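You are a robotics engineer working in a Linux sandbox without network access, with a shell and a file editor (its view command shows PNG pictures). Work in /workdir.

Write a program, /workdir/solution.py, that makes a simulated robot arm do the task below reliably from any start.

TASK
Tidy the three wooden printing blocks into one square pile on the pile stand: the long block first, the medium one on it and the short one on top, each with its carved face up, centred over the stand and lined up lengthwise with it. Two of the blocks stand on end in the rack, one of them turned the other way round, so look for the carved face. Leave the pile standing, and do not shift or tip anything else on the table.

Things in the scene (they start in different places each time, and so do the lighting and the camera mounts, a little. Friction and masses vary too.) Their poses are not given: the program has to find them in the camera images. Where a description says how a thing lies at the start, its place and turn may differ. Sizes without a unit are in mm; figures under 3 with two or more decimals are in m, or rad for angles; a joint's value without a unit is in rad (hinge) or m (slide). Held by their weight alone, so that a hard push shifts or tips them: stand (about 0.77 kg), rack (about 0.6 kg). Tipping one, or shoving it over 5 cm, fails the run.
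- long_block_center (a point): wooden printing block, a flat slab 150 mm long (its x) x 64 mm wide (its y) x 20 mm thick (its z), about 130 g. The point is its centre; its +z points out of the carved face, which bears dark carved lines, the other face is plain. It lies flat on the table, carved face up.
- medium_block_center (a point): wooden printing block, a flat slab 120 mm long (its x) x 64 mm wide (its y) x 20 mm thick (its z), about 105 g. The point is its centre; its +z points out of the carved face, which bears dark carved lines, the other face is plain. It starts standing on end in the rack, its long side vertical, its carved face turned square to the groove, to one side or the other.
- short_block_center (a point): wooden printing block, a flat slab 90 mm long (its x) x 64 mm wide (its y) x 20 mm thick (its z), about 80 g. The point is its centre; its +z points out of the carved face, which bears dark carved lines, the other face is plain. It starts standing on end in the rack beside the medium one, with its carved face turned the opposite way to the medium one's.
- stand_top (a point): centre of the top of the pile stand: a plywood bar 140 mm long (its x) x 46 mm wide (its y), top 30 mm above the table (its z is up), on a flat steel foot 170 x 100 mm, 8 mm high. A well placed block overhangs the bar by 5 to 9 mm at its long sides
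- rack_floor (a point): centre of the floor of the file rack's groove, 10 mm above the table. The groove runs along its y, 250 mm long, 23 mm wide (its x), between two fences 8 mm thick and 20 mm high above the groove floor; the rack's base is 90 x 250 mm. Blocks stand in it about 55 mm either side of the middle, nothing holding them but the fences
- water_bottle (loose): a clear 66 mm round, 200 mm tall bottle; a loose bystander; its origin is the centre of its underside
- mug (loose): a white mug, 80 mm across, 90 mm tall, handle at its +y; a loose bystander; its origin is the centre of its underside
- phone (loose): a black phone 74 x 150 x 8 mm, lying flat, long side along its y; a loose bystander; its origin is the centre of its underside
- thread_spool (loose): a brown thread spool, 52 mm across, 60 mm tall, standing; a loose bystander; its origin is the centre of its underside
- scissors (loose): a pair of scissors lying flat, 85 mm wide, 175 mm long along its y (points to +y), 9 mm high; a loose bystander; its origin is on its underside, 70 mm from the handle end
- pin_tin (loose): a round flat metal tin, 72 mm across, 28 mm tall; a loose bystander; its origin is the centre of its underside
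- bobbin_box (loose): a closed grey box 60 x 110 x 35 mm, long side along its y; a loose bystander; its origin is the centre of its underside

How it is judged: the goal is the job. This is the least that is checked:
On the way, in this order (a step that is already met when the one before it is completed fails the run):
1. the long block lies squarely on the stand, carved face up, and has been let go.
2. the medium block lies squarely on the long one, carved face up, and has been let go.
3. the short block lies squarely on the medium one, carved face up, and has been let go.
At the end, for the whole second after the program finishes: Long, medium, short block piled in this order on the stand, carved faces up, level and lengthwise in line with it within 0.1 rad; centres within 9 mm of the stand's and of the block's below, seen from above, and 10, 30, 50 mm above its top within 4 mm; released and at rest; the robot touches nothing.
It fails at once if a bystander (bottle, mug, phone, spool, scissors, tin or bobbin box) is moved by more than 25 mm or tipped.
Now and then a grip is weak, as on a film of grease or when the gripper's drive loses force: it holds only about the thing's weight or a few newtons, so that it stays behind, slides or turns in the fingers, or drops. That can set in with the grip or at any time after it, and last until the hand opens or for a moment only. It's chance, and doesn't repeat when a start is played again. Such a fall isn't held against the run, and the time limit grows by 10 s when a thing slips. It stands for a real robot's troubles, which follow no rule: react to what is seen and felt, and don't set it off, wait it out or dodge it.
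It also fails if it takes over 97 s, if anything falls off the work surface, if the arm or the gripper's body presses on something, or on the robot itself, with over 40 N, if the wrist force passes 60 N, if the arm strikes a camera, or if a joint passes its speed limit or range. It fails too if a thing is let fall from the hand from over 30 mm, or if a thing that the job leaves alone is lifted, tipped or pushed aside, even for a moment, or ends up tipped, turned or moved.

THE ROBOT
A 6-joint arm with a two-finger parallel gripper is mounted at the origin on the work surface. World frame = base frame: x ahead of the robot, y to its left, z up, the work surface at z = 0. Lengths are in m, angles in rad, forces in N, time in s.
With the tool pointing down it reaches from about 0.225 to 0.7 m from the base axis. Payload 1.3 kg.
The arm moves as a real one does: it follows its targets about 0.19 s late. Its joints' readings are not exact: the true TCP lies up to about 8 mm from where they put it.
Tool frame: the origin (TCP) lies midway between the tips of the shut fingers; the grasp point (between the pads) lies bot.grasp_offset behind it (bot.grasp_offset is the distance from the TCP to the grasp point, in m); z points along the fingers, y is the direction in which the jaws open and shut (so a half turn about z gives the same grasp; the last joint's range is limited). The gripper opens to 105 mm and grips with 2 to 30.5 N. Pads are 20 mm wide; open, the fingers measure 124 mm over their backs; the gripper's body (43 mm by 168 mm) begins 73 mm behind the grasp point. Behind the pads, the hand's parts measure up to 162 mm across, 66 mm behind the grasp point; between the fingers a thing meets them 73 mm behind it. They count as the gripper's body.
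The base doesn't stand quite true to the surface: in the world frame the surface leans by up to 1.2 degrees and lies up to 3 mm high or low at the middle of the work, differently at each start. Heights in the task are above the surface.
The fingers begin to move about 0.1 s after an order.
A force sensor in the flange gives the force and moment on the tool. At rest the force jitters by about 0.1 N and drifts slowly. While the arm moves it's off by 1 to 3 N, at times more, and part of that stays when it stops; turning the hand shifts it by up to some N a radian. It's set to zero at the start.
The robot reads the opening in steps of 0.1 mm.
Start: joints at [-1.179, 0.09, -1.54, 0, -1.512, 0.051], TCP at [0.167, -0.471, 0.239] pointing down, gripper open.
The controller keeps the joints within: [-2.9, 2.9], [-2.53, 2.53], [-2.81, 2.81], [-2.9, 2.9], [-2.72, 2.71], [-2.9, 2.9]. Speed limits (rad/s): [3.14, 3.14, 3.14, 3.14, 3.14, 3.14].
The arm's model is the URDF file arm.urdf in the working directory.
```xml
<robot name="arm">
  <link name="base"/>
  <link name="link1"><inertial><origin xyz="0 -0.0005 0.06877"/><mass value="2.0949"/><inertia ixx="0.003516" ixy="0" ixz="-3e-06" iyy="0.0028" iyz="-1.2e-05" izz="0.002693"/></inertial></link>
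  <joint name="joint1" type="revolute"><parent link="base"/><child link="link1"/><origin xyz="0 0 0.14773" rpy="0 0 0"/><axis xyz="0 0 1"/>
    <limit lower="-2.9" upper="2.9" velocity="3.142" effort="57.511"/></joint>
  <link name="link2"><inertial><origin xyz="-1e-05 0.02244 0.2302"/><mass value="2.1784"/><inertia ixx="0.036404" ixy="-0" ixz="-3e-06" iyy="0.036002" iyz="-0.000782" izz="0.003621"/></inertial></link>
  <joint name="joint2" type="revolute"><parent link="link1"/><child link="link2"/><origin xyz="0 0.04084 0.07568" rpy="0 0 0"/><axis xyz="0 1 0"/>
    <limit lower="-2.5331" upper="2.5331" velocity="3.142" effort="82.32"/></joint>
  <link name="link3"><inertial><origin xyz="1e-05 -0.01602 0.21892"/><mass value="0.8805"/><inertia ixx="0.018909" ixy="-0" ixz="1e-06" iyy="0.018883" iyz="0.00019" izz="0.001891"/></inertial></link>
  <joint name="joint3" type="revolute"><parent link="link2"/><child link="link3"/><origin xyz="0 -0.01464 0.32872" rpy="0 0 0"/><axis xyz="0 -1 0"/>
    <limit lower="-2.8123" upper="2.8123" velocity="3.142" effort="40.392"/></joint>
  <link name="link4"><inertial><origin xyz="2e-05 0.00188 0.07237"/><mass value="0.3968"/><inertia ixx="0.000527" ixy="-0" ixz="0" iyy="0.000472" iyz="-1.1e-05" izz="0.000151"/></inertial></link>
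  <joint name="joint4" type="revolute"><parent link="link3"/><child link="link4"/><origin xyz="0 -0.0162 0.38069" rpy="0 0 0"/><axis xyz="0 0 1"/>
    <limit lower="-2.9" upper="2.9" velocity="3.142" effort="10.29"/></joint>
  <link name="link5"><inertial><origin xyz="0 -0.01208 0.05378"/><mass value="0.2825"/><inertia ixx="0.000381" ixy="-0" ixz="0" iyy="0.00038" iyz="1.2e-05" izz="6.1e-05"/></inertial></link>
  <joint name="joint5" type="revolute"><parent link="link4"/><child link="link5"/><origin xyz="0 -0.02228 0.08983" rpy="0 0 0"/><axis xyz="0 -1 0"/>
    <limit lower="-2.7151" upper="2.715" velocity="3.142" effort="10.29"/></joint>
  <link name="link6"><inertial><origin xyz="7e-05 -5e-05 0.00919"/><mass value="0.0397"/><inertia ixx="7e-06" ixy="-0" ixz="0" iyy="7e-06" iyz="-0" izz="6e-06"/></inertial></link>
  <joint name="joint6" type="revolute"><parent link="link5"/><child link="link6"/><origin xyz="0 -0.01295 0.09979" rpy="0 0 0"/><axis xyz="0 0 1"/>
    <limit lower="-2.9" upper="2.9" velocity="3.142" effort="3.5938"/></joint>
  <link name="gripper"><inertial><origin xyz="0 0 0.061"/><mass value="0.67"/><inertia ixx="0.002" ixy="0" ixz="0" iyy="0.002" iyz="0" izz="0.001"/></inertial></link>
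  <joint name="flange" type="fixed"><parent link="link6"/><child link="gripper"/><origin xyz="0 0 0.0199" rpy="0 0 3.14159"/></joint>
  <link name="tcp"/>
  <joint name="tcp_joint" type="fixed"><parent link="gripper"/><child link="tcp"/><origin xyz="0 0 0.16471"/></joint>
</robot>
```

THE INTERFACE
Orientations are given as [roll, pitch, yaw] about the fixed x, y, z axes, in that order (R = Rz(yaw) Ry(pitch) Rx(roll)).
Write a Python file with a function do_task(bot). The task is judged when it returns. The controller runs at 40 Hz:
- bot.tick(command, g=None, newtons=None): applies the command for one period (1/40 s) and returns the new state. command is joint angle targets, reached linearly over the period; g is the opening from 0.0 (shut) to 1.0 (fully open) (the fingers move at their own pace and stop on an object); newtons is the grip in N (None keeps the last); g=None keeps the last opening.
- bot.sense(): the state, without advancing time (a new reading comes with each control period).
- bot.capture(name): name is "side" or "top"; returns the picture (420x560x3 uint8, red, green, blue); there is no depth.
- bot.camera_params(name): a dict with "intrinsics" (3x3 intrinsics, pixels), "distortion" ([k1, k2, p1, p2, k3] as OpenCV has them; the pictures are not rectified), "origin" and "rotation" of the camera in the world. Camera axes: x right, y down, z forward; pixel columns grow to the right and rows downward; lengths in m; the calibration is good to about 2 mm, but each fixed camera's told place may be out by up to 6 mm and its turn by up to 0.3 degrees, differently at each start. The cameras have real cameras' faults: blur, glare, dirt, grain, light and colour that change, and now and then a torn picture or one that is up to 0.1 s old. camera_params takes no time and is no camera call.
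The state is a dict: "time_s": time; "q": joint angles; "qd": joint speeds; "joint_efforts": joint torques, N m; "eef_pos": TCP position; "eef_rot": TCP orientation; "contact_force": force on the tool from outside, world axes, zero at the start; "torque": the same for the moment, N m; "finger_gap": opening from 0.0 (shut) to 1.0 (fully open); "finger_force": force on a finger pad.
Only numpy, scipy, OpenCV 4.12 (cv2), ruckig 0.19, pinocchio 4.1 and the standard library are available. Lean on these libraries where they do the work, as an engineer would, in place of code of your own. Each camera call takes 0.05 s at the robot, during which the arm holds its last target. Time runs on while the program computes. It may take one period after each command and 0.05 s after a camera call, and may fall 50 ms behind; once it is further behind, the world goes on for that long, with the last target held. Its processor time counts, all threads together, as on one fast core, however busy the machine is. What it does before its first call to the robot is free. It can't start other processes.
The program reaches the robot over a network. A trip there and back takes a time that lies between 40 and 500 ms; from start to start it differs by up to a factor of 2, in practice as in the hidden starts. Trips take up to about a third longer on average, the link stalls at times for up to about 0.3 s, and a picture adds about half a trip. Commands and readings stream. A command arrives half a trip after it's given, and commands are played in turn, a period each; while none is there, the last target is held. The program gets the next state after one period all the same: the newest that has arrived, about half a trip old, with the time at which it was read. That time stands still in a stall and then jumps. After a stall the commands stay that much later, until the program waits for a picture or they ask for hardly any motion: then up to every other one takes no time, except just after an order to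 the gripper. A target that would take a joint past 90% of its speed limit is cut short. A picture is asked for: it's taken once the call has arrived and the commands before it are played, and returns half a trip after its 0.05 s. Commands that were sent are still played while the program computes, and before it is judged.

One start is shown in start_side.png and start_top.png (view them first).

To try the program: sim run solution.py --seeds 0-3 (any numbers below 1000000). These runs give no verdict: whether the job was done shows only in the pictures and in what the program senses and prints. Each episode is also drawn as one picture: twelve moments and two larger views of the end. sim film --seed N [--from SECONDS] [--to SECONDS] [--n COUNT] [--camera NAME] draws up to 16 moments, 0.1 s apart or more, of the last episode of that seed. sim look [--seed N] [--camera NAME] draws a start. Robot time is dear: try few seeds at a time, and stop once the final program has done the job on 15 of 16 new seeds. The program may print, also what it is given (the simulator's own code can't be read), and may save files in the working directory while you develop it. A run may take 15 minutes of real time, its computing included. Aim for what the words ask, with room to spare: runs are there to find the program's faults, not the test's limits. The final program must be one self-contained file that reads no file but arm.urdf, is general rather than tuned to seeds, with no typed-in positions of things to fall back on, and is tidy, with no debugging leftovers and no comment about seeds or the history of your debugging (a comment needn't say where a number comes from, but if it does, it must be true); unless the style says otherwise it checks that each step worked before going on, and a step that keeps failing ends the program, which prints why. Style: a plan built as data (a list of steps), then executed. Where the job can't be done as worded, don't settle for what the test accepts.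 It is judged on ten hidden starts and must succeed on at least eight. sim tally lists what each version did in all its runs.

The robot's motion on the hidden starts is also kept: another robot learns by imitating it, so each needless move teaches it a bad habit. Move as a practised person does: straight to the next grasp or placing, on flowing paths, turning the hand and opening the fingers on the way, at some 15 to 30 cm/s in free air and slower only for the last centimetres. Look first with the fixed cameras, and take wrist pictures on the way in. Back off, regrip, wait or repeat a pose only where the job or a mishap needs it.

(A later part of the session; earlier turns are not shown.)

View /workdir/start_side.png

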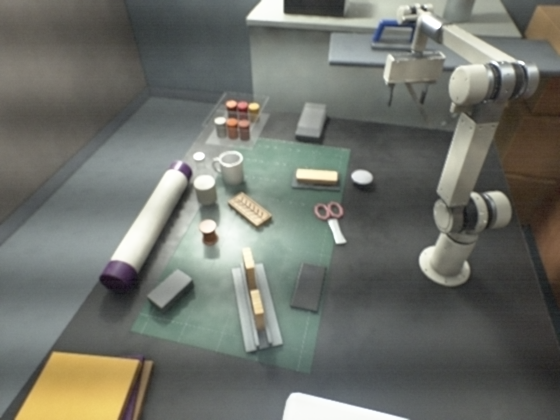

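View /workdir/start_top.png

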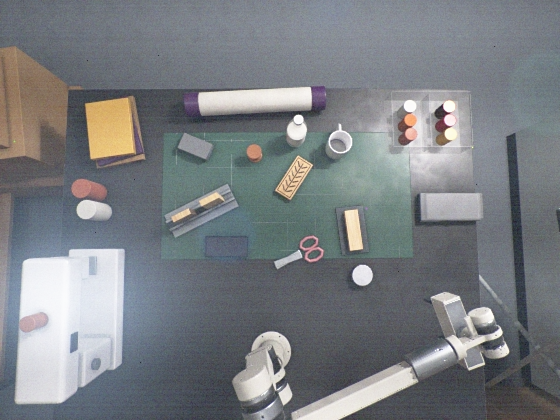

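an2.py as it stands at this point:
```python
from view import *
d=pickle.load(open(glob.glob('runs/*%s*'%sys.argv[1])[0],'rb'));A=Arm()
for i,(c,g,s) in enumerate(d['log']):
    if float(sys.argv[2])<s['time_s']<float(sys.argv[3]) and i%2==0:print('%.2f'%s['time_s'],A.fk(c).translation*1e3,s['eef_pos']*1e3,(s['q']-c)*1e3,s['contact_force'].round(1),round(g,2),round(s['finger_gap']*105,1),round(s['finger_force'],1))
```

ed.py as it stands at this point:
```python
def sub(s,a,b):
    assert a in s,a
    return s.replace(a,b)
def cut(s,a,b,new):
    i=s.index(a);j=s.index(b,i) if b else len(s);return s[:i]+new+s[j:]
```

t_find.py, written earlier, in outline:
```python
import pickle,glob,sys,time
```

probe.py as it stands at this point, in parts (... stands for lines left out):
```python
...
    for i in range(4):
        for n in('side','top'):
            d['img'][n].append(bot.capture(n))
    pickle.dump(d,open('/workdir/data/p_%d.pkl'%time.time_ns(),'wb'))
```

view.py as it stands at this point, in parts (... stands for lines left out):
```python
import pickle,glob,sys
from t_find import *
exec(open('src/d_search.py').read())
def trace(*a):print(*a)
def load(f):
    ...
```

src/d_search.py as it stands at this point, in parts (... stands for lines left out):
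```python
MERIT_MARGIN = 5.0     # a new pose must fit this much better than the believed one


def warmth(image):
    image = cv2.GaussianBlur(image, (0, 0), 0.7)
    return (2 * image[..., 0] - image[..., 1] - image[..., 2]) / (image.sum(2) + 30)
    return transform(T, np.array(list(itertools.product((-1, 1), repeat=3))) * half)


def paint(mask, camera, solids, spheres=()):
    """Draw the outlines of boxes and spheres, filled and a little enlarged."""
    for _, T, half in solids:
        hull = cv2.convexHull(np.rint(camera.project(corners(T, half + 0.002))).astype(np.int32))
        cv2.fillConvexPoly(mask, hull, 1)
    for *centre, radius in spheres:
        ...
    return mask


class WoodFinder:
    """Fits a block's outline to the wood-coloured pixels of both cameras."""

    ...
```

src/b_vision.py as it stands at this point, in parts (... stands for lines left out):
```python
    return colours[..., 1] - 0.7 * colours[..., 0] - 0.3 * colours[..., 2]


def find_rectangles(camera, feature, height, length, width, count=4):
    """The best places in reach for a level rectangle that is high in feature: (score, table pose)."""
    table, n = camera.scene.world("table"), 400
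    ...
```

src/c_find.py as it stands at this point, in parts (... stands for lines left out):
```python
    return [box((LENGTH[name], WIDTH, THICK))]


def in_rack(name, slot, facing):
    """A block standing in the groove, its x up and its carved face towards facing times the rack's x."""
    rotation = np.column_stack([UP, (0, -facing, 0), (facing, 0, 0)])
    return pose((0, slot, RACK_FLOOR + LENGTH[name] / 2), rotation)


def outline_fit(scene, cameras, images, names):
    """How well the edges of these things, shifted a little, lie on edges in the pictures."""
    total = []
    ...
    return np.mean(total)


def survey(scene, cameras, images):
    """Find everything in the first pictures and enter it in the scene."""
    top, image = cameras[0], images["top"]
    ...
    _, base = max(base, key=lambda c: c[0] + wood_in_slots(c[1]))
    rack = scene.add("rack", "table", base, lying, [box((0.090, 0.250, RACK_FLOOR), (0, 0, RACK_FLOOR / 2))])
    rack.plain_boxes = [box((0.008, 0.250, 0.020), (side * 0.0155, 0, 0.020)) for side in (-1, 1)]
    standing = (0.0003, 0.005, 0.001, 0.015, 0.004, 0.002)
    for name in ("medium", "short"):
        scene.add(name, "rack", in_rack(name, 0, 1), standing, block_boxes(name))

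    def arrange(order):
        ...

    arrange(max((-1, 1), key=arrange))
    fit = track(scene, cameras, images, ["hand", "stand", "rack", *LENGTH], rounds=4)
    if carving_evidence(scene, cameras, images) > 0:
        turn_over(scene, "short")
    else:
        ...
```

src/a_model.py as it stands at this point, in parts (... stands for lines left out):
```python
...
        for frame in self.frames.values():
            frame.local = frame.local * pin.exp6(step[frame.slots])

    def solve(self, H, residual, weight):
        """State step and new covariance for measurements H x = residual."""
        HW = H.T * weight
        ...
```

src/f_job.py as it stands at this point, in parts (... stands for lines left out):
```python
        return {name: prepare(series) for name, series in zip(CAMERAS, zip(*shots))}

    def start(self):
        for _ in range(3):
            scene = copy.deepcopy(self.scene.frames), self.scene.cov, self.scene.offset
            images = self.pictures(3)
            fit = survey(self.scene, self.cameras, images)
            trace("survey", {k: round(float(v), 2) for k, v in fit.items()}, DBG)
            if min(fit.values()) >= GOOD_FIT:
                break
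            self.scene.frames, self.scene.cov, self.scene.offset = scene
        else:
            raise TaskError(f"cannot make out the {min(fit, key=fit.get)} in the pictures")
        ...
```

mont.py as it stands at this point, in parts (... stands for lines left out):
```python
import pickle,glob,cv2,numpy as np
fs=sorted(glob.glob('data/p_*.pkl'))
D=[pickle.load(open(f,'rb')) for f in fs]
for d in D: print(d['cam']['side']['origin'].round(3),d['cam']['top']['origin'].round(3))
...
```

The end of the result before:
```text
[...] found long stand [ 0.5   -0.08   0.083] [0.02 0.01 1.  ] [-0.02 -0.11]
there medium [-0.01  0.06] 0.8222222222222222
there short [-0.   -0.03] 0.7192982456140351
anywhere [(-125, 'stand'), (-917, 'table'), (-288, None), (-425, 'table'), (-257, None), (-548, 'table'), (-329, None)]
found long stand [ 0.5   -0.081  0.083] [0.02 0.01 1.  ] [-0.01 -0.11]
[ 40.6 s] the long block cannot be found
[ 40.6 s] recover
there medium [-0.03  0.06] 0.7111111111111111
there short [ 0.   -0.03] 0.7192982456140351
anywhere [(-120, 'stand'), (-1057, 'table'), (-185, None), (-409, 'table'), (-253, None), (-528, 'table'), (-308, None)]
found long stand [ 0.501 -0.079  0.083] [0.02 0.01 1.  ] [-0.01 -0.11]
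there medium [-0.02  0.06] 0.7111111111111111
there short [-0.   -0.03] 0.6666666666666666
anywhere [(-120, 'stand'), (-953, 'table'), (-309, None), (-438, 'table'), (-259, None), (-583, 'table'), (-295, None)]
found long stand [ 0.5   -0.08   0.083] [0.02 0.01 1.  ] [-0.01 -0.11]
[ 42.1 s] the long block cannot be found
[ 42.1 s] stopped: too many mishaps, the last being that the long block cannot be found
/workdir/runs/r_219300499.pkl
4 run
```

```bash
cd /workdir; export OMP_NUM_THREADS=1; cat > v2.py <<'E'
from view import *
d,sc,cams,F=load(glob.glob('runs/*%s*'%sys.argv[1])[0]);t=[];half=int(sys.argv[4]) if len(sys.argv)>4 else 40
for k in d['kept'][1:]:
    if float(sys.argv[2])<k['t']<float(sys.argv[3]):
        restore(sc,k);ims=imgs(k)
        for c in cams:
            im=crop(c,ims[c.name],160//half,half);cv2.putText(im,'%.1f'%k['t'],(3,14),0,.5,(0,255,255));t.append(im)
cv2.imwrite('pics/v%s.png'%sys.argv[1][-3:],grid(t,6))
E
python3 v2.py 219322695 17 35; python3 v2.py 219287269 22 32; grep -A75 "^seed 3" last.log | grep -E "grasp|found|now|ran into"; python3 an2.py 219287269 24.3 25.2; python3 an2.py 219322695 3.9 5.2
```

View /workdir/pics/v695.png

View /workdir/pics/v269.png

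```text
           grasp [-0. -0. -1.] [-0.57  0.59 -1.44  0.01 -1.11 -0.07]
           grasp [-0.94 -0.   -0.34] [ 0.29  0.81 -1.02 -0.02 -1.65 -0.04]
           grasp [-0.87 -0.   -0.5 ] [ 0.53  0.17 -1.99 -0.23 -0.46  0.37]
           found short stand [ 0.562 -0.135  0.082] [ 0.01 -0.01  1.  ] [0.28 0.22]
           now short [ 0.564 -0.134  0.082] [ 0.01 -0.01  1.  ]
           grasp [ 0.71 -0.   -0.71] [-0.53  0.26 -1.83  0.96 -0.94  1.41]
    [ 25.1 s] the hand ran into something
           grasp [ 0.71 -0.   -0.71] [-0.53  0.25 -1.84  0.96 -0.94  1.4 ]
    [ 26.0 s] the hand ran into something
           grasp [ 0.71 -0.   -0.71] [-0.53  0.25 -1.84  0.96 -0.95  1.4 ]
    [ 28.0 s] the hand ran into something
           grasp [ 0.71 -0.   -0.71] [-0.52  0.23 -1.87  0.96 -0.92  1.42]
    [ 29.0 s] the hand ran into something
24.35 [ 571.78 -124.58   90.69] [ 577.61 -113.63  122.69] [  14.92 -123.56 -109.72  134.94  104.73    0.77] [ 1.  -1.3  0.3] 0.86 89.9 0.0
24.40 [ 571.77 -124.58   86.76] [ 576.93 -117.71  117.69] [  9.07 -95.75 -66.66  78.12  58.49  19.46] [-0.  -2.   0.8] 0.86 89.9 0.0
24.45 [ 571.76 -124.58   84.  ] [ 575.63 -120.53  111.22] [  5.56 -72.84 -38.66  40.93  28.85  28.54] [ 0.4 -2.8  0.8] 0.86 89.9 0.0
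24.50 [ 571.74 -124.57   82.61] [ 573.99 -122.11  104.19] [  3.37 -53.85 -22.83  19.32  12.13  31.41] [-0.2 -1.5  1.1] 0.86 89.9 0.0
24.55 [ 571.74 -124.57   82.21] [ 572.49 -122.86   97.53] [  2.02 -38.11 -14.68   8.2    4.15  27.61] [ 0.2 -1.2  0.1] 0.86 89.9 0.0
24.60 [ 571.74 -124.57   82.19] [ 573.16 -122.67   95.95] [  0.92 -27.83  -6.39   7.88  -4.27  25.8 ] [-5.6 -0.3 18.2] 0.86 90.1 9.0
24.65 [ 571.98 -124.55   95.82] [ 574.76 -123.17   95.95] [ 0.11  2.25 -3.39 21.57  7.2  -6.2 ] [-5.   0.9 20.9] 0.86 90.1 10.5
24.70 [ 571.86 -124.43  109.38] [ 575.87 -123.56   95.89] [ -0.63  30.23  -2.83  35.31  20.12 -37.1 ] [-6.   1.  24.5] 0.86 90.1 12.2
24.75 [ 571.86 -124.43  109.38] [ 576.61 -123.89   95.94] [ -0.63  32.55  -0.06  35.34  19.56 -39.4 ] [-6.5  1.6 24.8] 0.86 90.1 12.5
24.80 [ 571.86 -124.43  109.38] [ 576.66 -123.97   96.05] [ -0.53  32.83   0.81  34.16  18.93 -39.03] [-1.6  3.  18.9] 0.86 90.1 9.5
24.85 [ 571.86 -124.43  109.38] [ 575.72 -124.84   96.3 ] [ -0.64  30.39   0.8   26.65  18.56 -32.25] [ 2.5 -0.5  8.1] 0.86 90.1 4.3
24.90 [ 571.86 -124.43  109.38] [ 573.44 -125.23   96.93] [ -0.7   25.14  -0.56  14.85  14.97 -25.15] [-0.1 -1.3 -0.3] 0.86 89.9 0.0
24.95 [ 571.86 -124.43  109.38] [ 572.31 -124.87   98.94] [ -0.69  20.    -0.93   9.35  10.17 -16.77] [ 0.1 -1.2  0.3] 0.86 89.9 0.0
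25.00 [ 571.86 -124.43  109.38] [ 571.85 -124.67  101.26] [ -0.65  15.2   -0.85   6.13   6.7  -10.7 ] [ 0.1 -0.8  0.2] 0.86 89.9 0.0
25.05 [ 571.86 -124.43  109.38] [ 571.56 -124.59  103.17] [-0.68 11.25 -0.88  3.94  4.37 -6.72] [ 0.4 -0.4  0.1] 0.86 89.9 0.0
4.15 [ 555.37 -383.33    3.54] [ 555.85 -383.76    4.43] [-0.05 -0.59  1.1  -0.24  0.05  0.08] [-0.5 -0.1  1.3] 0.0 63.8 28.0
4.20 [ 555.37 -383.33    3.55] [ 555.84 -383.73    4.37] [-0.04 -0.52  1.04 -0.18  0.09  0.13] [-0.1  0.1  1. ] 0.0 63.8 28.0
4.25 [ 555.37 -383.33    3.88] [ 555.87 -383.72    4.4 ] [-0.01 -0.17  0.91 -0.19  0.63  0.08] [0.  0.2 0.8] 0.0 63.8 28.0
4.30 [ 555.38 -383.34    5.26] [ 555.87 -383.75    4.42] [-0.05  1.42  0.23 -0.17  2.94  0.03] [ 0.2 -0.1  1. ] 0.0 63.8 28.0
4.35 [ 555.4  -383.35    8.31] [ 555.88 -383.71    4.42] [ 0.01  4.92 -1.36 -0.15  8.02 -0.06] [0.1 0.1 1. ] 0.0 63.9 15.7
4.40 [ 555.42 -383.37   13.2 ] [ 555.86 -383.73    4.38] [-0.04 10.52 -3.99 -0.09 16.2  -0.19] [0.2 0.3 0.7] 0.0 63.9 3.4
4.45 [ 555.45 -383.39   19.62] [ 555.83 -383.73    4.39] [-0.05 17.62 -7.7  -0.04 26.96 -0.33] [0.2 0.1 0.9] 0.0 63.9 2.5
4.50 [ 555.49 -383.42   27.61] [ 555.44 -383.44    4.38] [ -0.02  26.21 -12.68   0.04  38.77  -0.55] [0.2 0.8 1. ] 0.0 63.9 2.4
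4.55 [ 555.53 -383.45   37.32] [ 554.31 -382.72    4.39] [ -0.03  36.1  -19.48   0.12  50.83  -0.82] [0.7 0.1 0.2] 0.0 63.9 2.4
4.60 [ 555.54 -382.89   47.29] [ 552.94 -381.84    5.61] [ -0.8   46.17 -23.88   0.33  58.94  -0.25] [ 0.5  0.3 -0.8] 0.0 63.9 2.4
4.65 [ 555.45 -380.13   55.68] [ 552.42 -381.47    9.84] [ -4.34  56.26 -18.06   0.79  59.03   3.1 ] [ 0.4 -0.3 -0.9] 0.0 63.9 2.4
4.70 [ 555.26 -373.24   61.85] [ 552.72 -381.69   17.12] [-13.25  68.8    2.98   1.61  49.48  10.36] [ 0.3 -0.1 -0.2] 0.0 57.7 0.0
4.75 [ 555.   -364.53   65.89] [ 553.67 -382.05   26.47] [-24.23  78.92  29.44   2.42  35.94  18.57] [ 0.4  0.1 -0.5] 0.0 34.8 0.0
4.80 [ 554.76 -357.47   68.22] [ 554.68 -381.84   36.58] [-32.21  81.21  49.6    2.64  22.85  24.64] [ 0.6  0.2 -0.4] 0.0 13.9 0.0
4.85 [ 554.61 -353.32   69.33] [ 555.81 -380.11   46.49] [-34.43  74.47  58.72   2.49  12.6   25.17] [ 0.3  0.4 -0.9] 0.0 4.8 0.0
4.90 [ 554.59 -352.47   69.54] [ 557.32 -376.6    55.76] [-29.68  58.86  55.52   1.94   6.9   21.29] [ 0.  -0.6  0.2] 0.0 1.7 0.0
4.95 [ 554.59 -352.47   69.54] [ 557.98 -371.26   62.52] [-22.25  41.71  45.16   1.53   3.53  16.24] [ 0.1  0.1 -0.1] 0.0 0.7 0.0
5.00 [ 554.59 -352.47   69.54] [ 557.96 -365.5    66.76] [-14.8   26.96  32.94   1.23   1.76  11.36] [-0.3  0.4 -1.3] 0.0 0.4 0.0
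5.05 [ 554.59 -352.47   69.54] [ 557.46 -360.63   68.94] [-8.79 16.16 22.04  0.93  0.8   7.61] [-0.5  0.5  0.1] 0.0 0.4 0.0
5.10 [ 554.59 -352.47   69.54] [ 556.81 -357.25   69.77] [-4.79  9.34 13.99  0.63  0.37  4.99] [ 0.8 -0.1 -0.6] 0.0 0.4 0.0
5.15 [ 554.59 -352.47   69.54] [ 556.19 -355.19   69.92] [-2.5   5.46  8.72  0.41  0.2   3.25] [-0.1 -0.2 -0.1] 0.0 0.4 0.0
```

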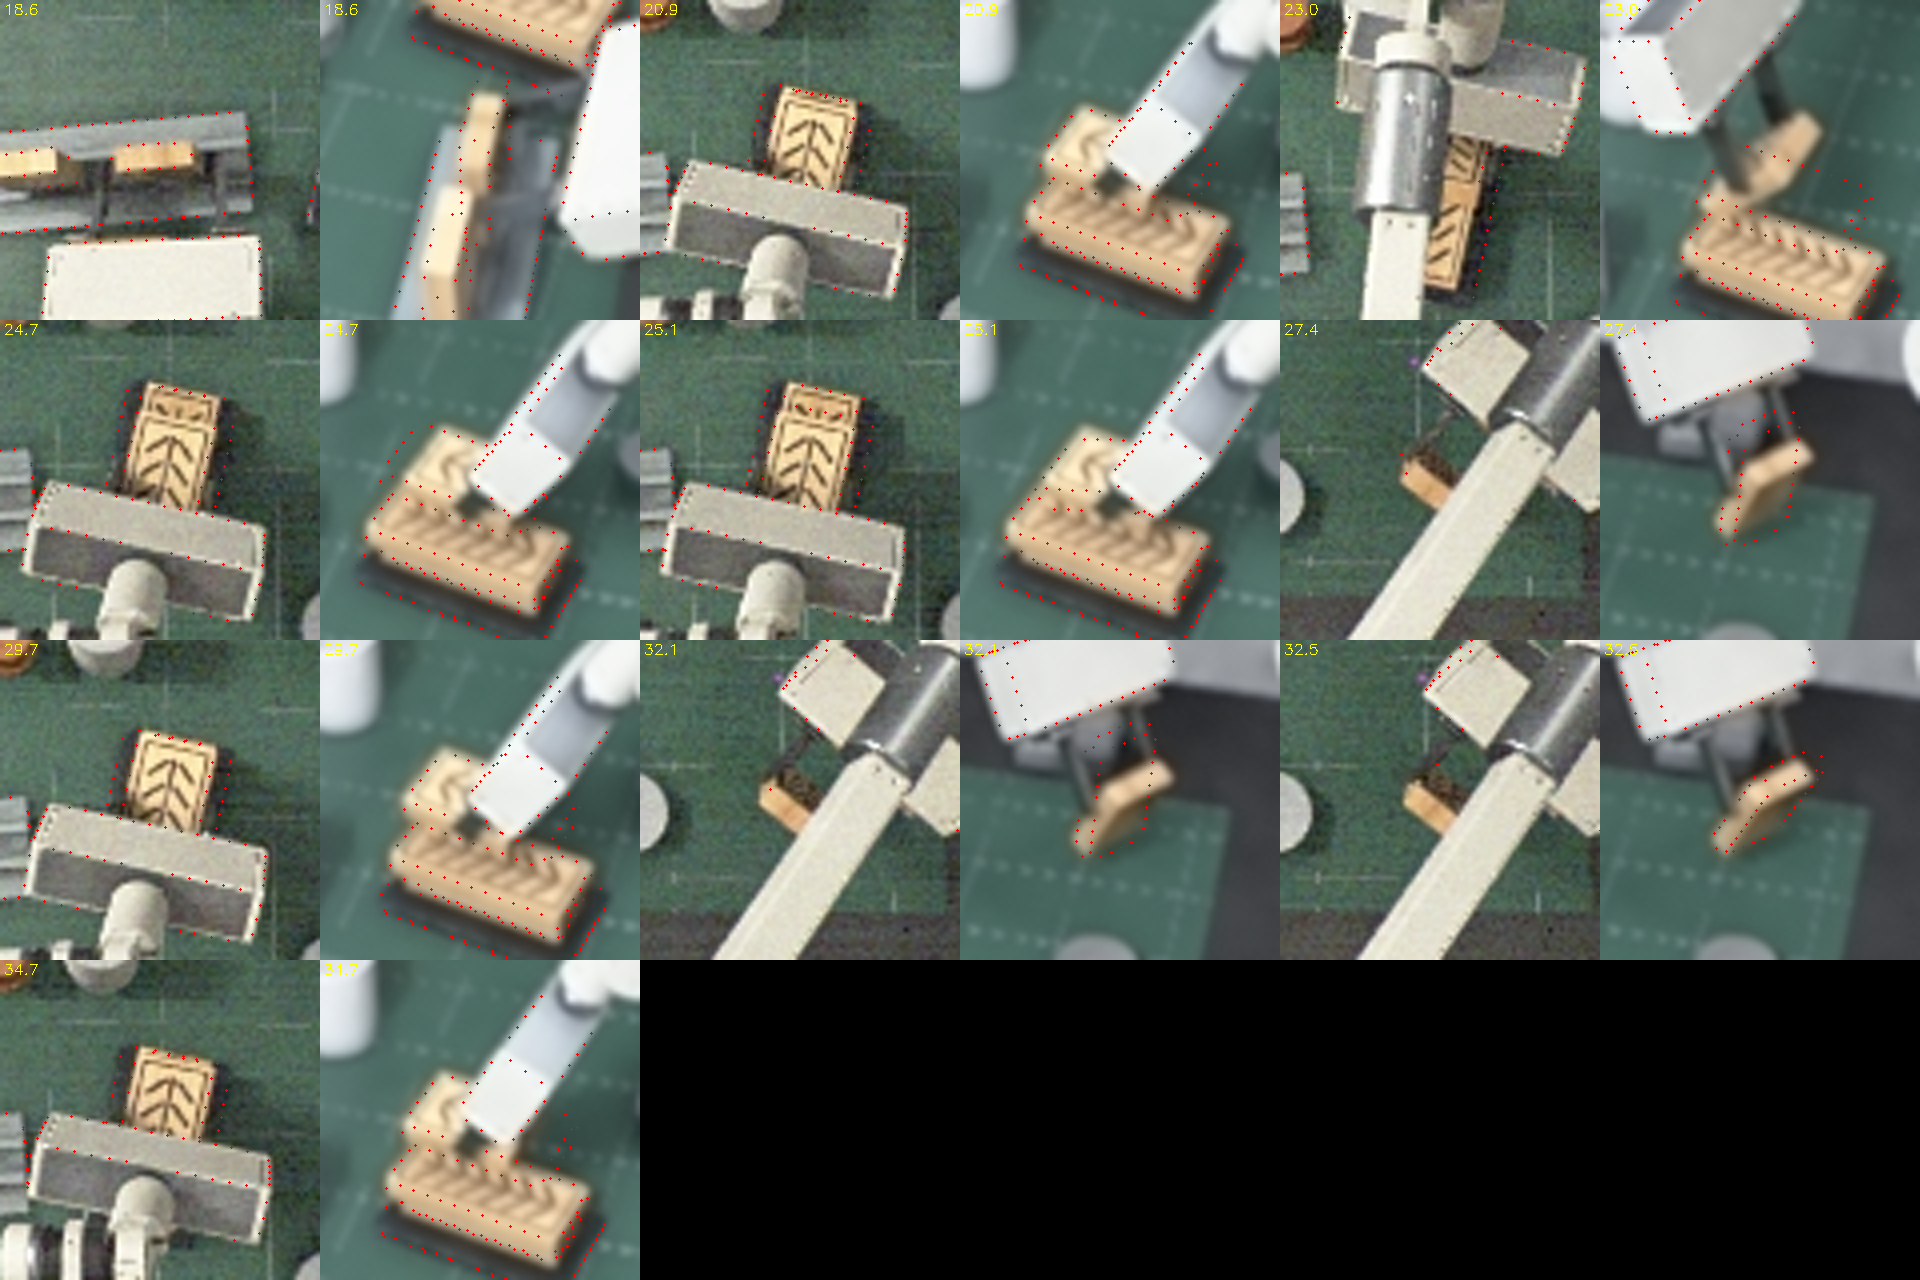

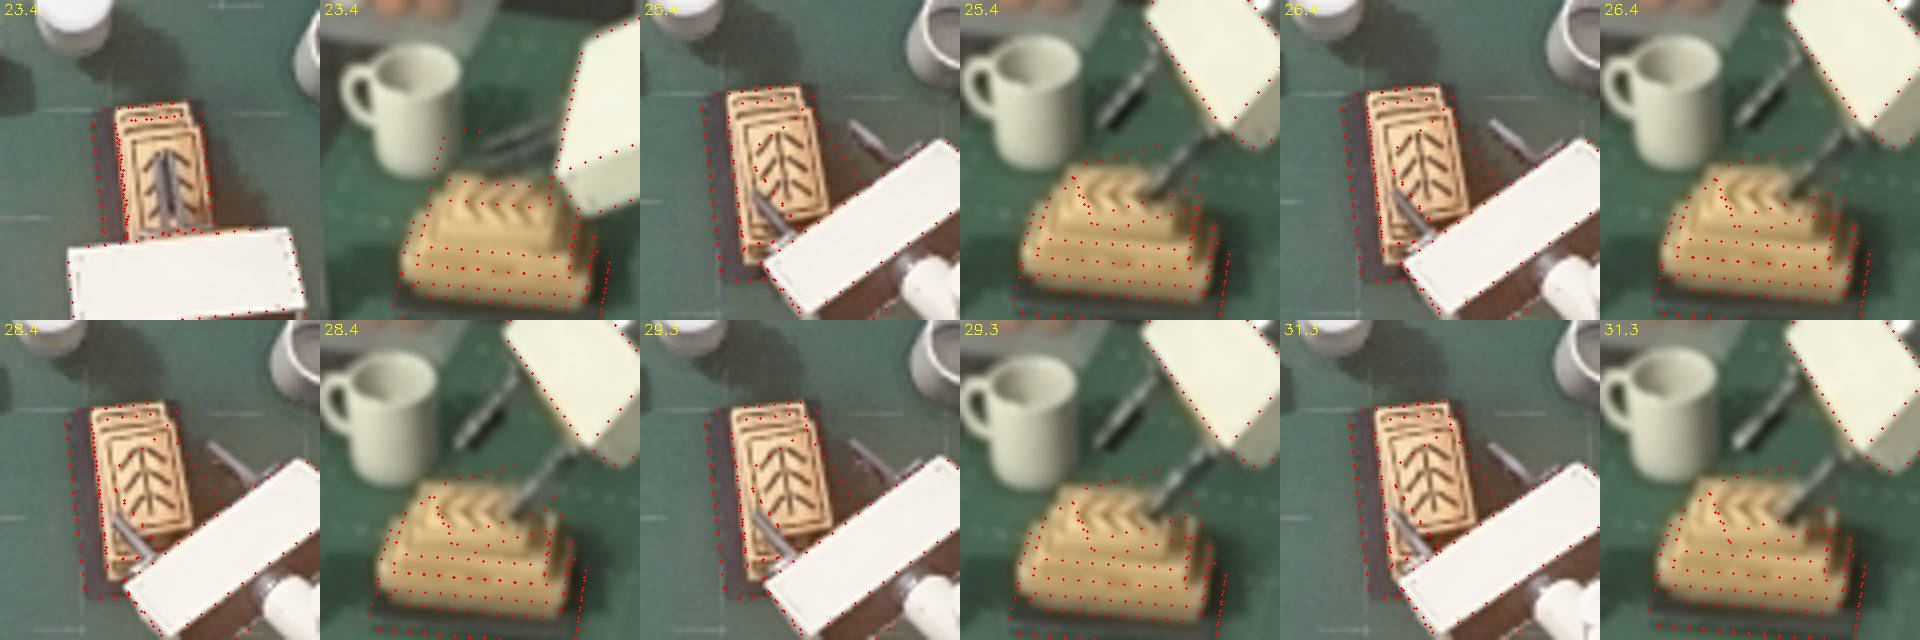

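```bash
cd /workdir; export OMP_NUM_THREADS=1; cat > probe3.py <<'E'
import numpy as np, pickle, time
def do_task(bot):
    d={'s':bot.sense(),'cam':{n:bot.camera_params(n) for n in('side','top')},'img':{'side':[],'top':[]}}
    for i in range(3):
        for n in('top','side'): d['img'][n].append(bot.capture(n))
    pickle.dump(d,open('/workdir/data/p_%d.pkl'%time.time_ns(),'wb'))
E
sim run probe3.py --seeds 12-35 | tail -1
python3 - <<'E'
from ed import *
s=open('src/d_search.py').read()
w=s[s.index("def warmth"):s.index("class WoodFinder")]
s=s.replace(w,"")
open('src/d_search.py','w').write(s)
w=w.replace("+ 30)","+ 150)")
s=open('src/b_vision.py').read()
s=sub(s,"def find_rectangles",w+"def find_rectangles")
open('src/b_vision.py','w').write(s)
s=open('src/c_find.py').read()
s=cut(s,"def outline_fit","def survey",'''def stand_blocks(scene, cameras, images):
    """Enter the two blocks in the rack, in the order that fits the edges and the wood's colour better."""
    standing = (0.0003, 0.005, 0.001, 0.015, 0.004, 0.002)
    for name in ("medium", "short"):
        scene.add(name, "rack", pose(), standing, block_boxes(name))
    before, trials = scene.snapshot(), []
    for order in (-1, 1):
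        scene.restore(before)
        scene.frames["medium"].local = in_rack("medium", order * RACK_SLOT)
        scene.frames["short"].local = in_rack("short", -order * RACK_SLOT)
        fit = track(scene, cameras, images, ["rack", "medium", "short"])
        solids = scene.solids(skip=("hand", "stand", "rack", "long"))
        masks = [paint(np.zeros(images[c.name].shape[:2], np.uint8), c, solids, margin=0) > 0 for c in cameras]
        trials.append((fit, masks, scene.snapshot()))

    # Where only one of the two orders has wood, the pictures side with one of them.
    lead = 0.0
    for camera, first, second in zip(cameras, trials[0][1], trials[1][1]):
        warm, both = warmth(images[camera.name]), first & second
        around = cv2.dilate((first | second).astype(np.uint8), np.ones((9, 9), np.uint8)) > (first | second)
        low, high = np.median(warm[around]), np.median(warm[both])
        vote = np.clip(2 * (warm - low) / max(high - low, 0.02) - 1, -1, 1)
        lead += vote[first].sum() - vote[second].sum()
        DBG.append((camera.name, round(vote[first].sum() - vote[second].sum())))
    edge_lead = sum(trials[0][0].values()) - sum(trials[1][0].values())
    DBG.append(("edge", round(100*edge_lead)))
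    fit, _, snapshot = trials[0 if lead + 100 * edge_lead > 0 else 1]
    scene.restore(snapshot)
    return fit


''')
s=cut(s,"def in_rack","def stand_blocks",'''def in_rack(name, slot):
    """A block standing in the groove, its x up and its z along the rack's x."""
    return pose((0, slot, RACK_FLOOR + LENGTH[name] / 2), np.column_stack([UP, (0, -1, 0), (1, 0, 0)]))


''')
s=cut(s,"    standing = (0.0003, 0.005, 0.001, 0.015, 0.004, 0.002)\n    for name in (\"medium\", \"short\"):\n        scene.add(name, \"rack\", in_rack","    if carving_evidence",'''    fit = track(scene, cameras, images, ["hand", "stand", "rack", "long"], rounds=4)
    fit.update(stand_blocks(scene, cameras, images))
''')
open('src/c_find.py','w').write(s)
s=open('src/b_vision.py').read()
s=s.replace("def paint(mask, camera, solids, spheres=()):","def paint(mask, camera, solids, spheres=(), margin=0.002):").replace("half + 0.002","half + margin")
open('src/b_vision.py','w').write(s)
s=open('src/a_model.py').read()
s=sub(s,"    def solve(",'''    def snapshot(self):
        return {name: copy.copy(frame) for name, frame in self.frames.items()}, self.cov.copy(), self.offset

    def restore(self, snapshot):
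        frames, cov, self.offset = snapshot
        self.frames, self.cov = {name: copy.copy(frame) for name, frame in frames.items()}, cov.copy()

    def solve(''')
open('src/a_model.py','w').write(s)
s=open('src/f_job.py').read()
s=sub(s,"        for _ in range(3):\n            scene = copy.deepcopy(self.scene.frames), self.scene.cov, self.scene.offset\n","        empty = self.scene.snapshot()\n        for _ in range(3):\n")
s=sub(s,"self.scene.frames, self.scene.cov, self.scene.offset = scene","self.scene.restore(empty)")
open('src/f_job.py','w').write(s)
E
cat > t_order.py <<'E'
from t_find import *
arm=Arm();S=[];T={n:[] for n in CAMERAS};acc=[]
for f in sorted(glob.glob('data/p_*.pkl')):
    d=pickle.load(open(f,'rb'));S.append((d['cam'],d['s']['q'],{n:prepare(d['img'][n][:3]) for n in CAMERAS}))
d=pickle.load(open(glob.glob('runs/*219322695*')[0],'rb'));k=d['kept'][0];S.append((d['cam'],k['state']['q'],{n:prepare(s) for n,s in zip(CAMERAS,zip(*k['shots']))}))
for k,(cp,q,ims) in enumerate(S):
    sc=Scene(arm);cams=[Camera(n,cp[n],sc) for n in CAMERAS];sc.q=q;DBG.clear();fit=survey(sc,cams,ims);find_bystanders(sc,cams,ims)
    print(k,np.array(list(fit.values())),[a[1] for a in DBG[:3]],np.array([sc.frames[n].local.translation[1]*1e3 for n in('medium','short')]).round(),sc.world('medium').rotation[0,2].round(1),[(a[0][0],np.array(a[1:]).round(1).tolist()) for a in DBG[3:]],np.array(sc.cylinders)[:2,:2].ravel())
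    for c in cams:T[c.name].append(overlay(c,ims[c.name],1.8))
    x,y=np.mgrid[-.085:.0851:.0005,-.04:.0401:.0005];v=cams[0].colours(ims['top'].mean(2),transform(sc.world('long'),np.dstack([x,y,0*x+.01])));acc.append(v/v.mean())
a=np.mean(acc,0);print((a[60:280].mean(0)*100).round()[:40],(a[:,40:120].mean(1)*100).round()[:50],(a[::-1,40:120].mean(1)*100).round()[:50])
for n in CAMERAS:cv2.imwrite(f'pics/f_{n}.png',np.vstack([np.hstack(T[n][i:i+4]) for i in range(12,36,4)]))
E
python3 t_order.py
```

View /workdir/pics/f_top.png

```text
24 run
0 [0.9  0.91 0.91 0.8  0.68 0.73] [-63, -56, -70] [ 53. -56.] 0.9 [('t', [1.0, 55.0, 28.8, -0.2, -0.8]), ('s', [-1.0, 24.2, 16.3, 0.1, -0.2])] [ 0.78 -0.11  0.71 -0.22]
1 [0.86 0.86 0.91 0.87 0.9  0.82] [-25, -80, -85] [ 58. -56.] 0.9 [('t', [1.0, 37.3, 19.5, -0.1, -1.2]), ('s', [-1.0, 29.4, 20.0, 0.2, 0.3])] [ 0.7  -0.09  0.74 -0.25]
2 [0.86 0.83 0.92 0.86 0.85 0.83] [15, 66, 73] [-53.  53.] 1.0 [('t', [1.0, 34.1, 17.4, -0.2, -0.7]), ('s', [1.0, 63.8, 27.1, -0.2, -0.4])] [ 0.71 -0.    0.75 -0.26]
3 [0.85 0.74 0.87 0.8  0.84 0.66] [-40, -65, -47] [ 57. -59.] 0.9 [('t', [1.0, 54.8, 28.4, -0.3, -0.7]), ('s', [1.0, 28.4, 18.4, -0.1, -0.3])] [ 0.73 -0.03  0.7  -0.27]
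4 [0.87 0.7  0.91 0.72 0.88 0.83] [33, 183, 90] [-58.  51.] 1.0 [('t', [1.0, 58.9, 30.9, -0.4, -1.3]), ('s', [1.0, 60.6, 25.4, -0.4, -0.4])] [ 0.74 -0.02  0.66 -0.27]
5 [0.78 0.85 0.92 0.97 0.87 0.8 ] [-60, -74, -79] [ 52. -54.] 1.0 [('t', [1.0, 61.1, 31.7, -0.1, -0.9]), ('s', [1.0, 50.8, 33.5, -0.2, -0.6])] [ 0.73 -0.08  0.73 -0.25]
6 [0.81 0.72 0.9  0.77 0.72 0.8 ] [-60, -159, -60] [ 58. -56.] 1.0 [('t', [1.0, 60.0, 30.7, -0.4, -1.4]), ('s', [1.0, 72.3, 47.5, -0.2, -0.4])] [ 0.78 -0.12  0.71 -0.28]
7 [0.82 0.72 0.85 0.73 0.8  0.89] [-57, -56, -20] [ 58. -57.] 0.9 [('t', [1.0, 54.7, 28.3, -0.2, -1.1]), ('s', [-1.0, 4.7, 2.7, 0.0, -0.2])] [ 0.75 -0.06  0.74 -0.29]
8 [0.72 0.8  0.9  0.75 0.93 0.92] [-15, -49, -36] [ 58. -53.] 1.0 [('t', [1.0, 24.4, 13.0, -0.3, -0.8]), ('s', [-1.0, 1.3, 0.6, 0.1, -0.2])] [ 0.73 -0.04  0.72 -0.29]
9 [0.85 0.65 0.92 0.91 0.83 0.64] [-4, 102, 33] [-57.  51.] 1.0 [('t', [1.0, 21.6, 11.0, -0.2, -0.9]), ('s', [1.0, 47.2, 20.2, -0.2, -0.4])] [ 0.73 -0.05  0.78 -0.2 ]
10 [0.87 0.73 0.92 0.74 0.84 0.83] [10, 126, 39] [-54.  56.] 1.0 [('t', [1.0, 29.9, 15.6, -0.3, -0.7]), ('s', [1.0, 43.1, 18.3, -0.4, -0.4])] [ 0.75  0.01  0.72 -0.25]
11 [0.87 0.74 0.9  0.91 0.81 0.85] [80, 78, 27] [-55.  57.] 0.9 [('t', [1.0, 59.4, 30.7, -0.0, -1.2]), ('s', [1.0, 12.9, 5.6, -0.1, -0.2])] [ 0.75 -0.07  0.72 -0.27]
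12 [0.83 0.78 0.91 0.85 0.87 0.85] [-47, -68, -76] [ 55. -59.] 0.9 [('t', [1.0, 67.1, 35.2, -0.2, -1.6]), ('s', [1.0, 26.6, 16.3, -0.4, -0.2])] [ 0.73 -0.09  0.68 -0.24]
13 [0.79 0.77 0.89 0.95 0.73 0.64] [38, 83, 63] [-50.  61.] 0.9 [('t', [1.0, 57.6, 29.8, -0.1, -0.8]), ('s', [1.0, 31.2, 12.9, 0.1, -0.2])] [ 0.77 -0.07  0.34 -0.15]
14 [0.87 0.77 0.9  0.76 0.79 0.86] [-64, -40, -24] [ 57. -58.] 0.9 [('t', [1.0, 44.4, 22.9, -0.1, -0.2]), ('s', [-1.0, 12.9, 8.4, 0.1, -0.1])] [ 0.76 -0.03  0.75 -0.16]
15 [0.81 0.75 0.9  0.88 0.96 0.95] [-39, -41, -36] [ 57. -56.] 0.9 [('t', [1.0, 46.3, 23.9, -0.2, -0.8]), ('s', [1.0, 0.3, 0.1, -0.1, -0.6])] [ 0.77 -0.04  0.73 -0.25]
16 [0.9  0.93 0.91 0.9  0.8  0.77] [-19, -65, -36] [ 54. -55.] 1.0 [('t', [1.0, 12.6, 6.5, -0.2, -0.3]), ('s', [1.0, 34.3, 22.6, -0.1, -0.3])] [ 0.72 -0.07  0.71 -0.21]
17 [0.78 0.74 0.91 0.82 0.78 0.74] [29, 132, 54] [-53.  54.] 1.0 [('t', [1.0, 40.2, 21.2, -0.2, -0.9]), ('s', [1.0, 36.7, 14.1, -0.1, -0.4])] [ 0.77 -0.11  0.75 -0.25]
18 [0.6  0.72 0.91 0.76 0.49 0.71] [45, 72, 12] [-57.  51.] 0.9 [('t', [1.0, 56.0, 29.0, -0.2, -1.5]), ('s', [-1.0, 22.1, 10.2, 0.2, 0.0])] [ 0.75 -0.07  0.72 -0.18]
19 [0.7  0.82 0.91 0.79 0.78 0.8 ] [-43, -84, -65] [ 52. -51.] 1.0 [('t', [1.0, 35.1, 17.9, -0.4, -0.7]), ('s', [1.0, 44.5, 28.5, -0.2, -0.6])] [ 0.71 -0.02  0.69 -0.25]
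20 [0.91 0.72 0.89 0.83 0.58 0.77] [69, 78, 33] [-51.  58.] 1.0 [('t', [1.0, 55.1, 28.4, -0.0, -1.0]), ('s', [1.0, 29.7, 12.4, -0.0, -0.3])] [ 0.78 -0.09  0.74 -0.21]
21 [0.83 0.78 0.91 0.7  0.78 0.82] [-63, -74, -49] [ 59. -55.] 0.9 [('t', [1.0, 65.7, 34.3, -0.2, -1.1]), ('s', [1.0, 15.0, 10.1, -0.1, -0.4])] [ 0.78 -0.11  0.77 -0.28]
22 [0.72 0.83 0.92 0.81 0.81 0.9 ] [-73, -92, -77] [ 59. -51.] 1.0 [('t', [1.0, 37.7, 19.8, -0.2, -0.9]), ('s', [1.0, 51.7, 33.6, -0.3, -0.6])] [ 0.71 -0.09  0.7  -0.25]
23 [0.87 0.72 0.91 0.85 0.66 0.75] [-50, -31, -58] [ 52. -53.] 0.9 [('t', [1.0, 60.6, 31.8, -0.2, -0.8]), ('s', [-1.0, 20.1, 13.8, 0.2, 0.1])] [ 0.77 -0.11  0.68 -0.23]
24 [0.89 0.83 0.91 0.88 0.71 0.75] [-86, -53, -48] [ 53. -51.] 0.9 [('t', [1.0, 59.9, 31.1, -0.2, -0.8]), ('s', [-1.0, 21.7, 13.5, 0.2, 0.4])] [ 0.73 -0.02  0.68 -0.26]
25 [0.6  0.66 0.9  0.94 0.6  0.6 ] [30, 104, 27] [-56.  58.] 0.9 [('t', [1.0, 49.2, 25.4, -0.2, -1.4]), ('s', [-1.0, 34.5, 14.5, 0.3, 0.7])] [ 0.77 -0.11  0.71 -0.23]
26 [0.84 0.85 0.9  0.88 0.85 0.93] [-39, -75, -73] [ 59. -57.] 1.0 [('t', [1.0, 49.0, 25.3, -0.1, -0.6]), ('s', [1.0, 37.2, 24.2, -0.0, -0.5])] [ 0.74 -0.06  0.72  0.17]
27 [0.93 0.81 0.92 0.76 0.74 0.82] [-41, -46, -75] [ 57. -53.] 0.9 [('t', [1.0, 50.4, 26.4, -0.3, -0.9]), ('s', [-1.0, 15.3, 11.4, 0.2, -0.0])] [ 0.74 -0.05  0.71 -0.26]
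28 [0.86 0.69 0.89 0.96 0.7  0.86] [-59, -40, -32] [ 55. -53.] 0.9 [('t', [1.0, 45.8, 23.7, -0.1, -0.3]), ('s', [-1.0, 10.8, 7.3, 0.1, 0.1])] [ 0.73 -0.07  0.8  -0.18]
29 [0.71 0.74 0.92 0.85 0.82 0.82] [-98, -107, -71] [ 56. -55.] 0.9 [('t', [1.0, 68.9, 36.1, -0.2, -1.3]), ('s', [-1.0, 30.4, 20.9, 0.1, 0.3])] [ 0.78 -0.1   0.73 -0.27]
30 [0.91 0.75 0.9  0.98 0.82 0.8 ] [46, 168, 59] [-53.  54.] 0.9 [('t', [1.0, 50.4, 26.0, -0.3, -0.7]), ('s', [-1.0, 60.2, 25.2, 0.0, 0.8])] [ 0.74 -0.05  0.72 -0.22]
31 [0.67 0.71 0.9  0.8  0.77 0.77] [36, 84, 66] [-52.  56.] 0.9 [('t', [1.0, 63.7, 32.5, 0.1, -1.3]), ('s', [1.0, 19.7, 8.0, -0.0, -0.4])] [ 0.74 -0.04  0.75 -0.22]
32 [0.85 0.77 0.9  0.73 0.87 0.92] [23, 76, 59] [-53.  58.] 0.9 [('t', [1.0, 46.1, 24.0, -0.2, -0.7]), ('s', [-1.0, 8.1, 4.2, 0.1, 0.3])] [ 0.76 -0.09  0.71 -0.32]
33 [0.87 0.78 0.91 0.83 0.83 0.85] [-93, -150, -68] [ 60. -50.] 1.0 [('t', [1.0, 33.1, 16.8, -0.1, -0.9]), ('s', [1.0, 64.9, 42.9, -0.3, -0.8])] [ 0.74 -0.08  0.72 -0.24]
34 [0.86 0.8  0.91 0.84 0.8  0.77] [-68, -73, -54] [ 53. -51.] 0.9 [('t', [1.0, 70.8, 36.9, -0.2, -1.4]), ('s', [1.0, 18.5, 12.0, -0.3, 0.0])] [ 0.78 -0.13  0.75 -0.28]
35 [0.88 0.78 0.89 0.93 0.82 0.82] [-85, -62, -31] [ 61. -55.] 0.9 [('t', [1.0, 72.1, 37.5, -0.1, -1.4]), ('s', [-1.0, 6.2, 5.1, 0.1, -0.2])] [ 0.75 -0.08  0.7  -0.21]
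36 [0.86 0.84 0.91 0.84 0.88 0.83] [15, 67, 75] [-53.  53.] 1.0 [('t', [1.0, 33.7, 17.3, -0.2, -0.7]), ('s', [1.0, 63.9, 27.0, -0.2, -0.3])] [ 0.71 -0.    0.75 -0.26]
[ 61.  60.  60.  59.  58.  58.  59.  60.  61.  64.  68.  72.  77.  84.  91.  98. 105. 111. 116. 119. 121. 121. 119. 115. 111. 107. 103. 101. 101. 103. 106. 110. 114.
 119. 123. 125. 127. 127. 127. 125.] [ 69.  68.  68.  67.  66.  65.  65.  64.  63.  62.  61.  61.  61.  62.  64.  67.  70.  75.  81.  88.  94. 101. 107. 112. 116. 118. 118. 116. 113. 110. 107. 104. 103.
 104. 105. 108. 112. 117. 121. 125. 128. 130. 132. 133. 134. 134. 134. 133. 132. 131.] [ 62.  61.  60.  59.  58.  58.  57.  57.  57.  57.  58.  59.  61.  64.  68.  73.  78.  85.  91.  98. 105. 111. 116. 119. 121. 121. 119. 116. 112. 108. 104. 101. 100.
 100. 102. 106. 111. 115. 120. 124. 127. 129. 131. 132. 132. 132. 132. 132. 131. 129.]
```

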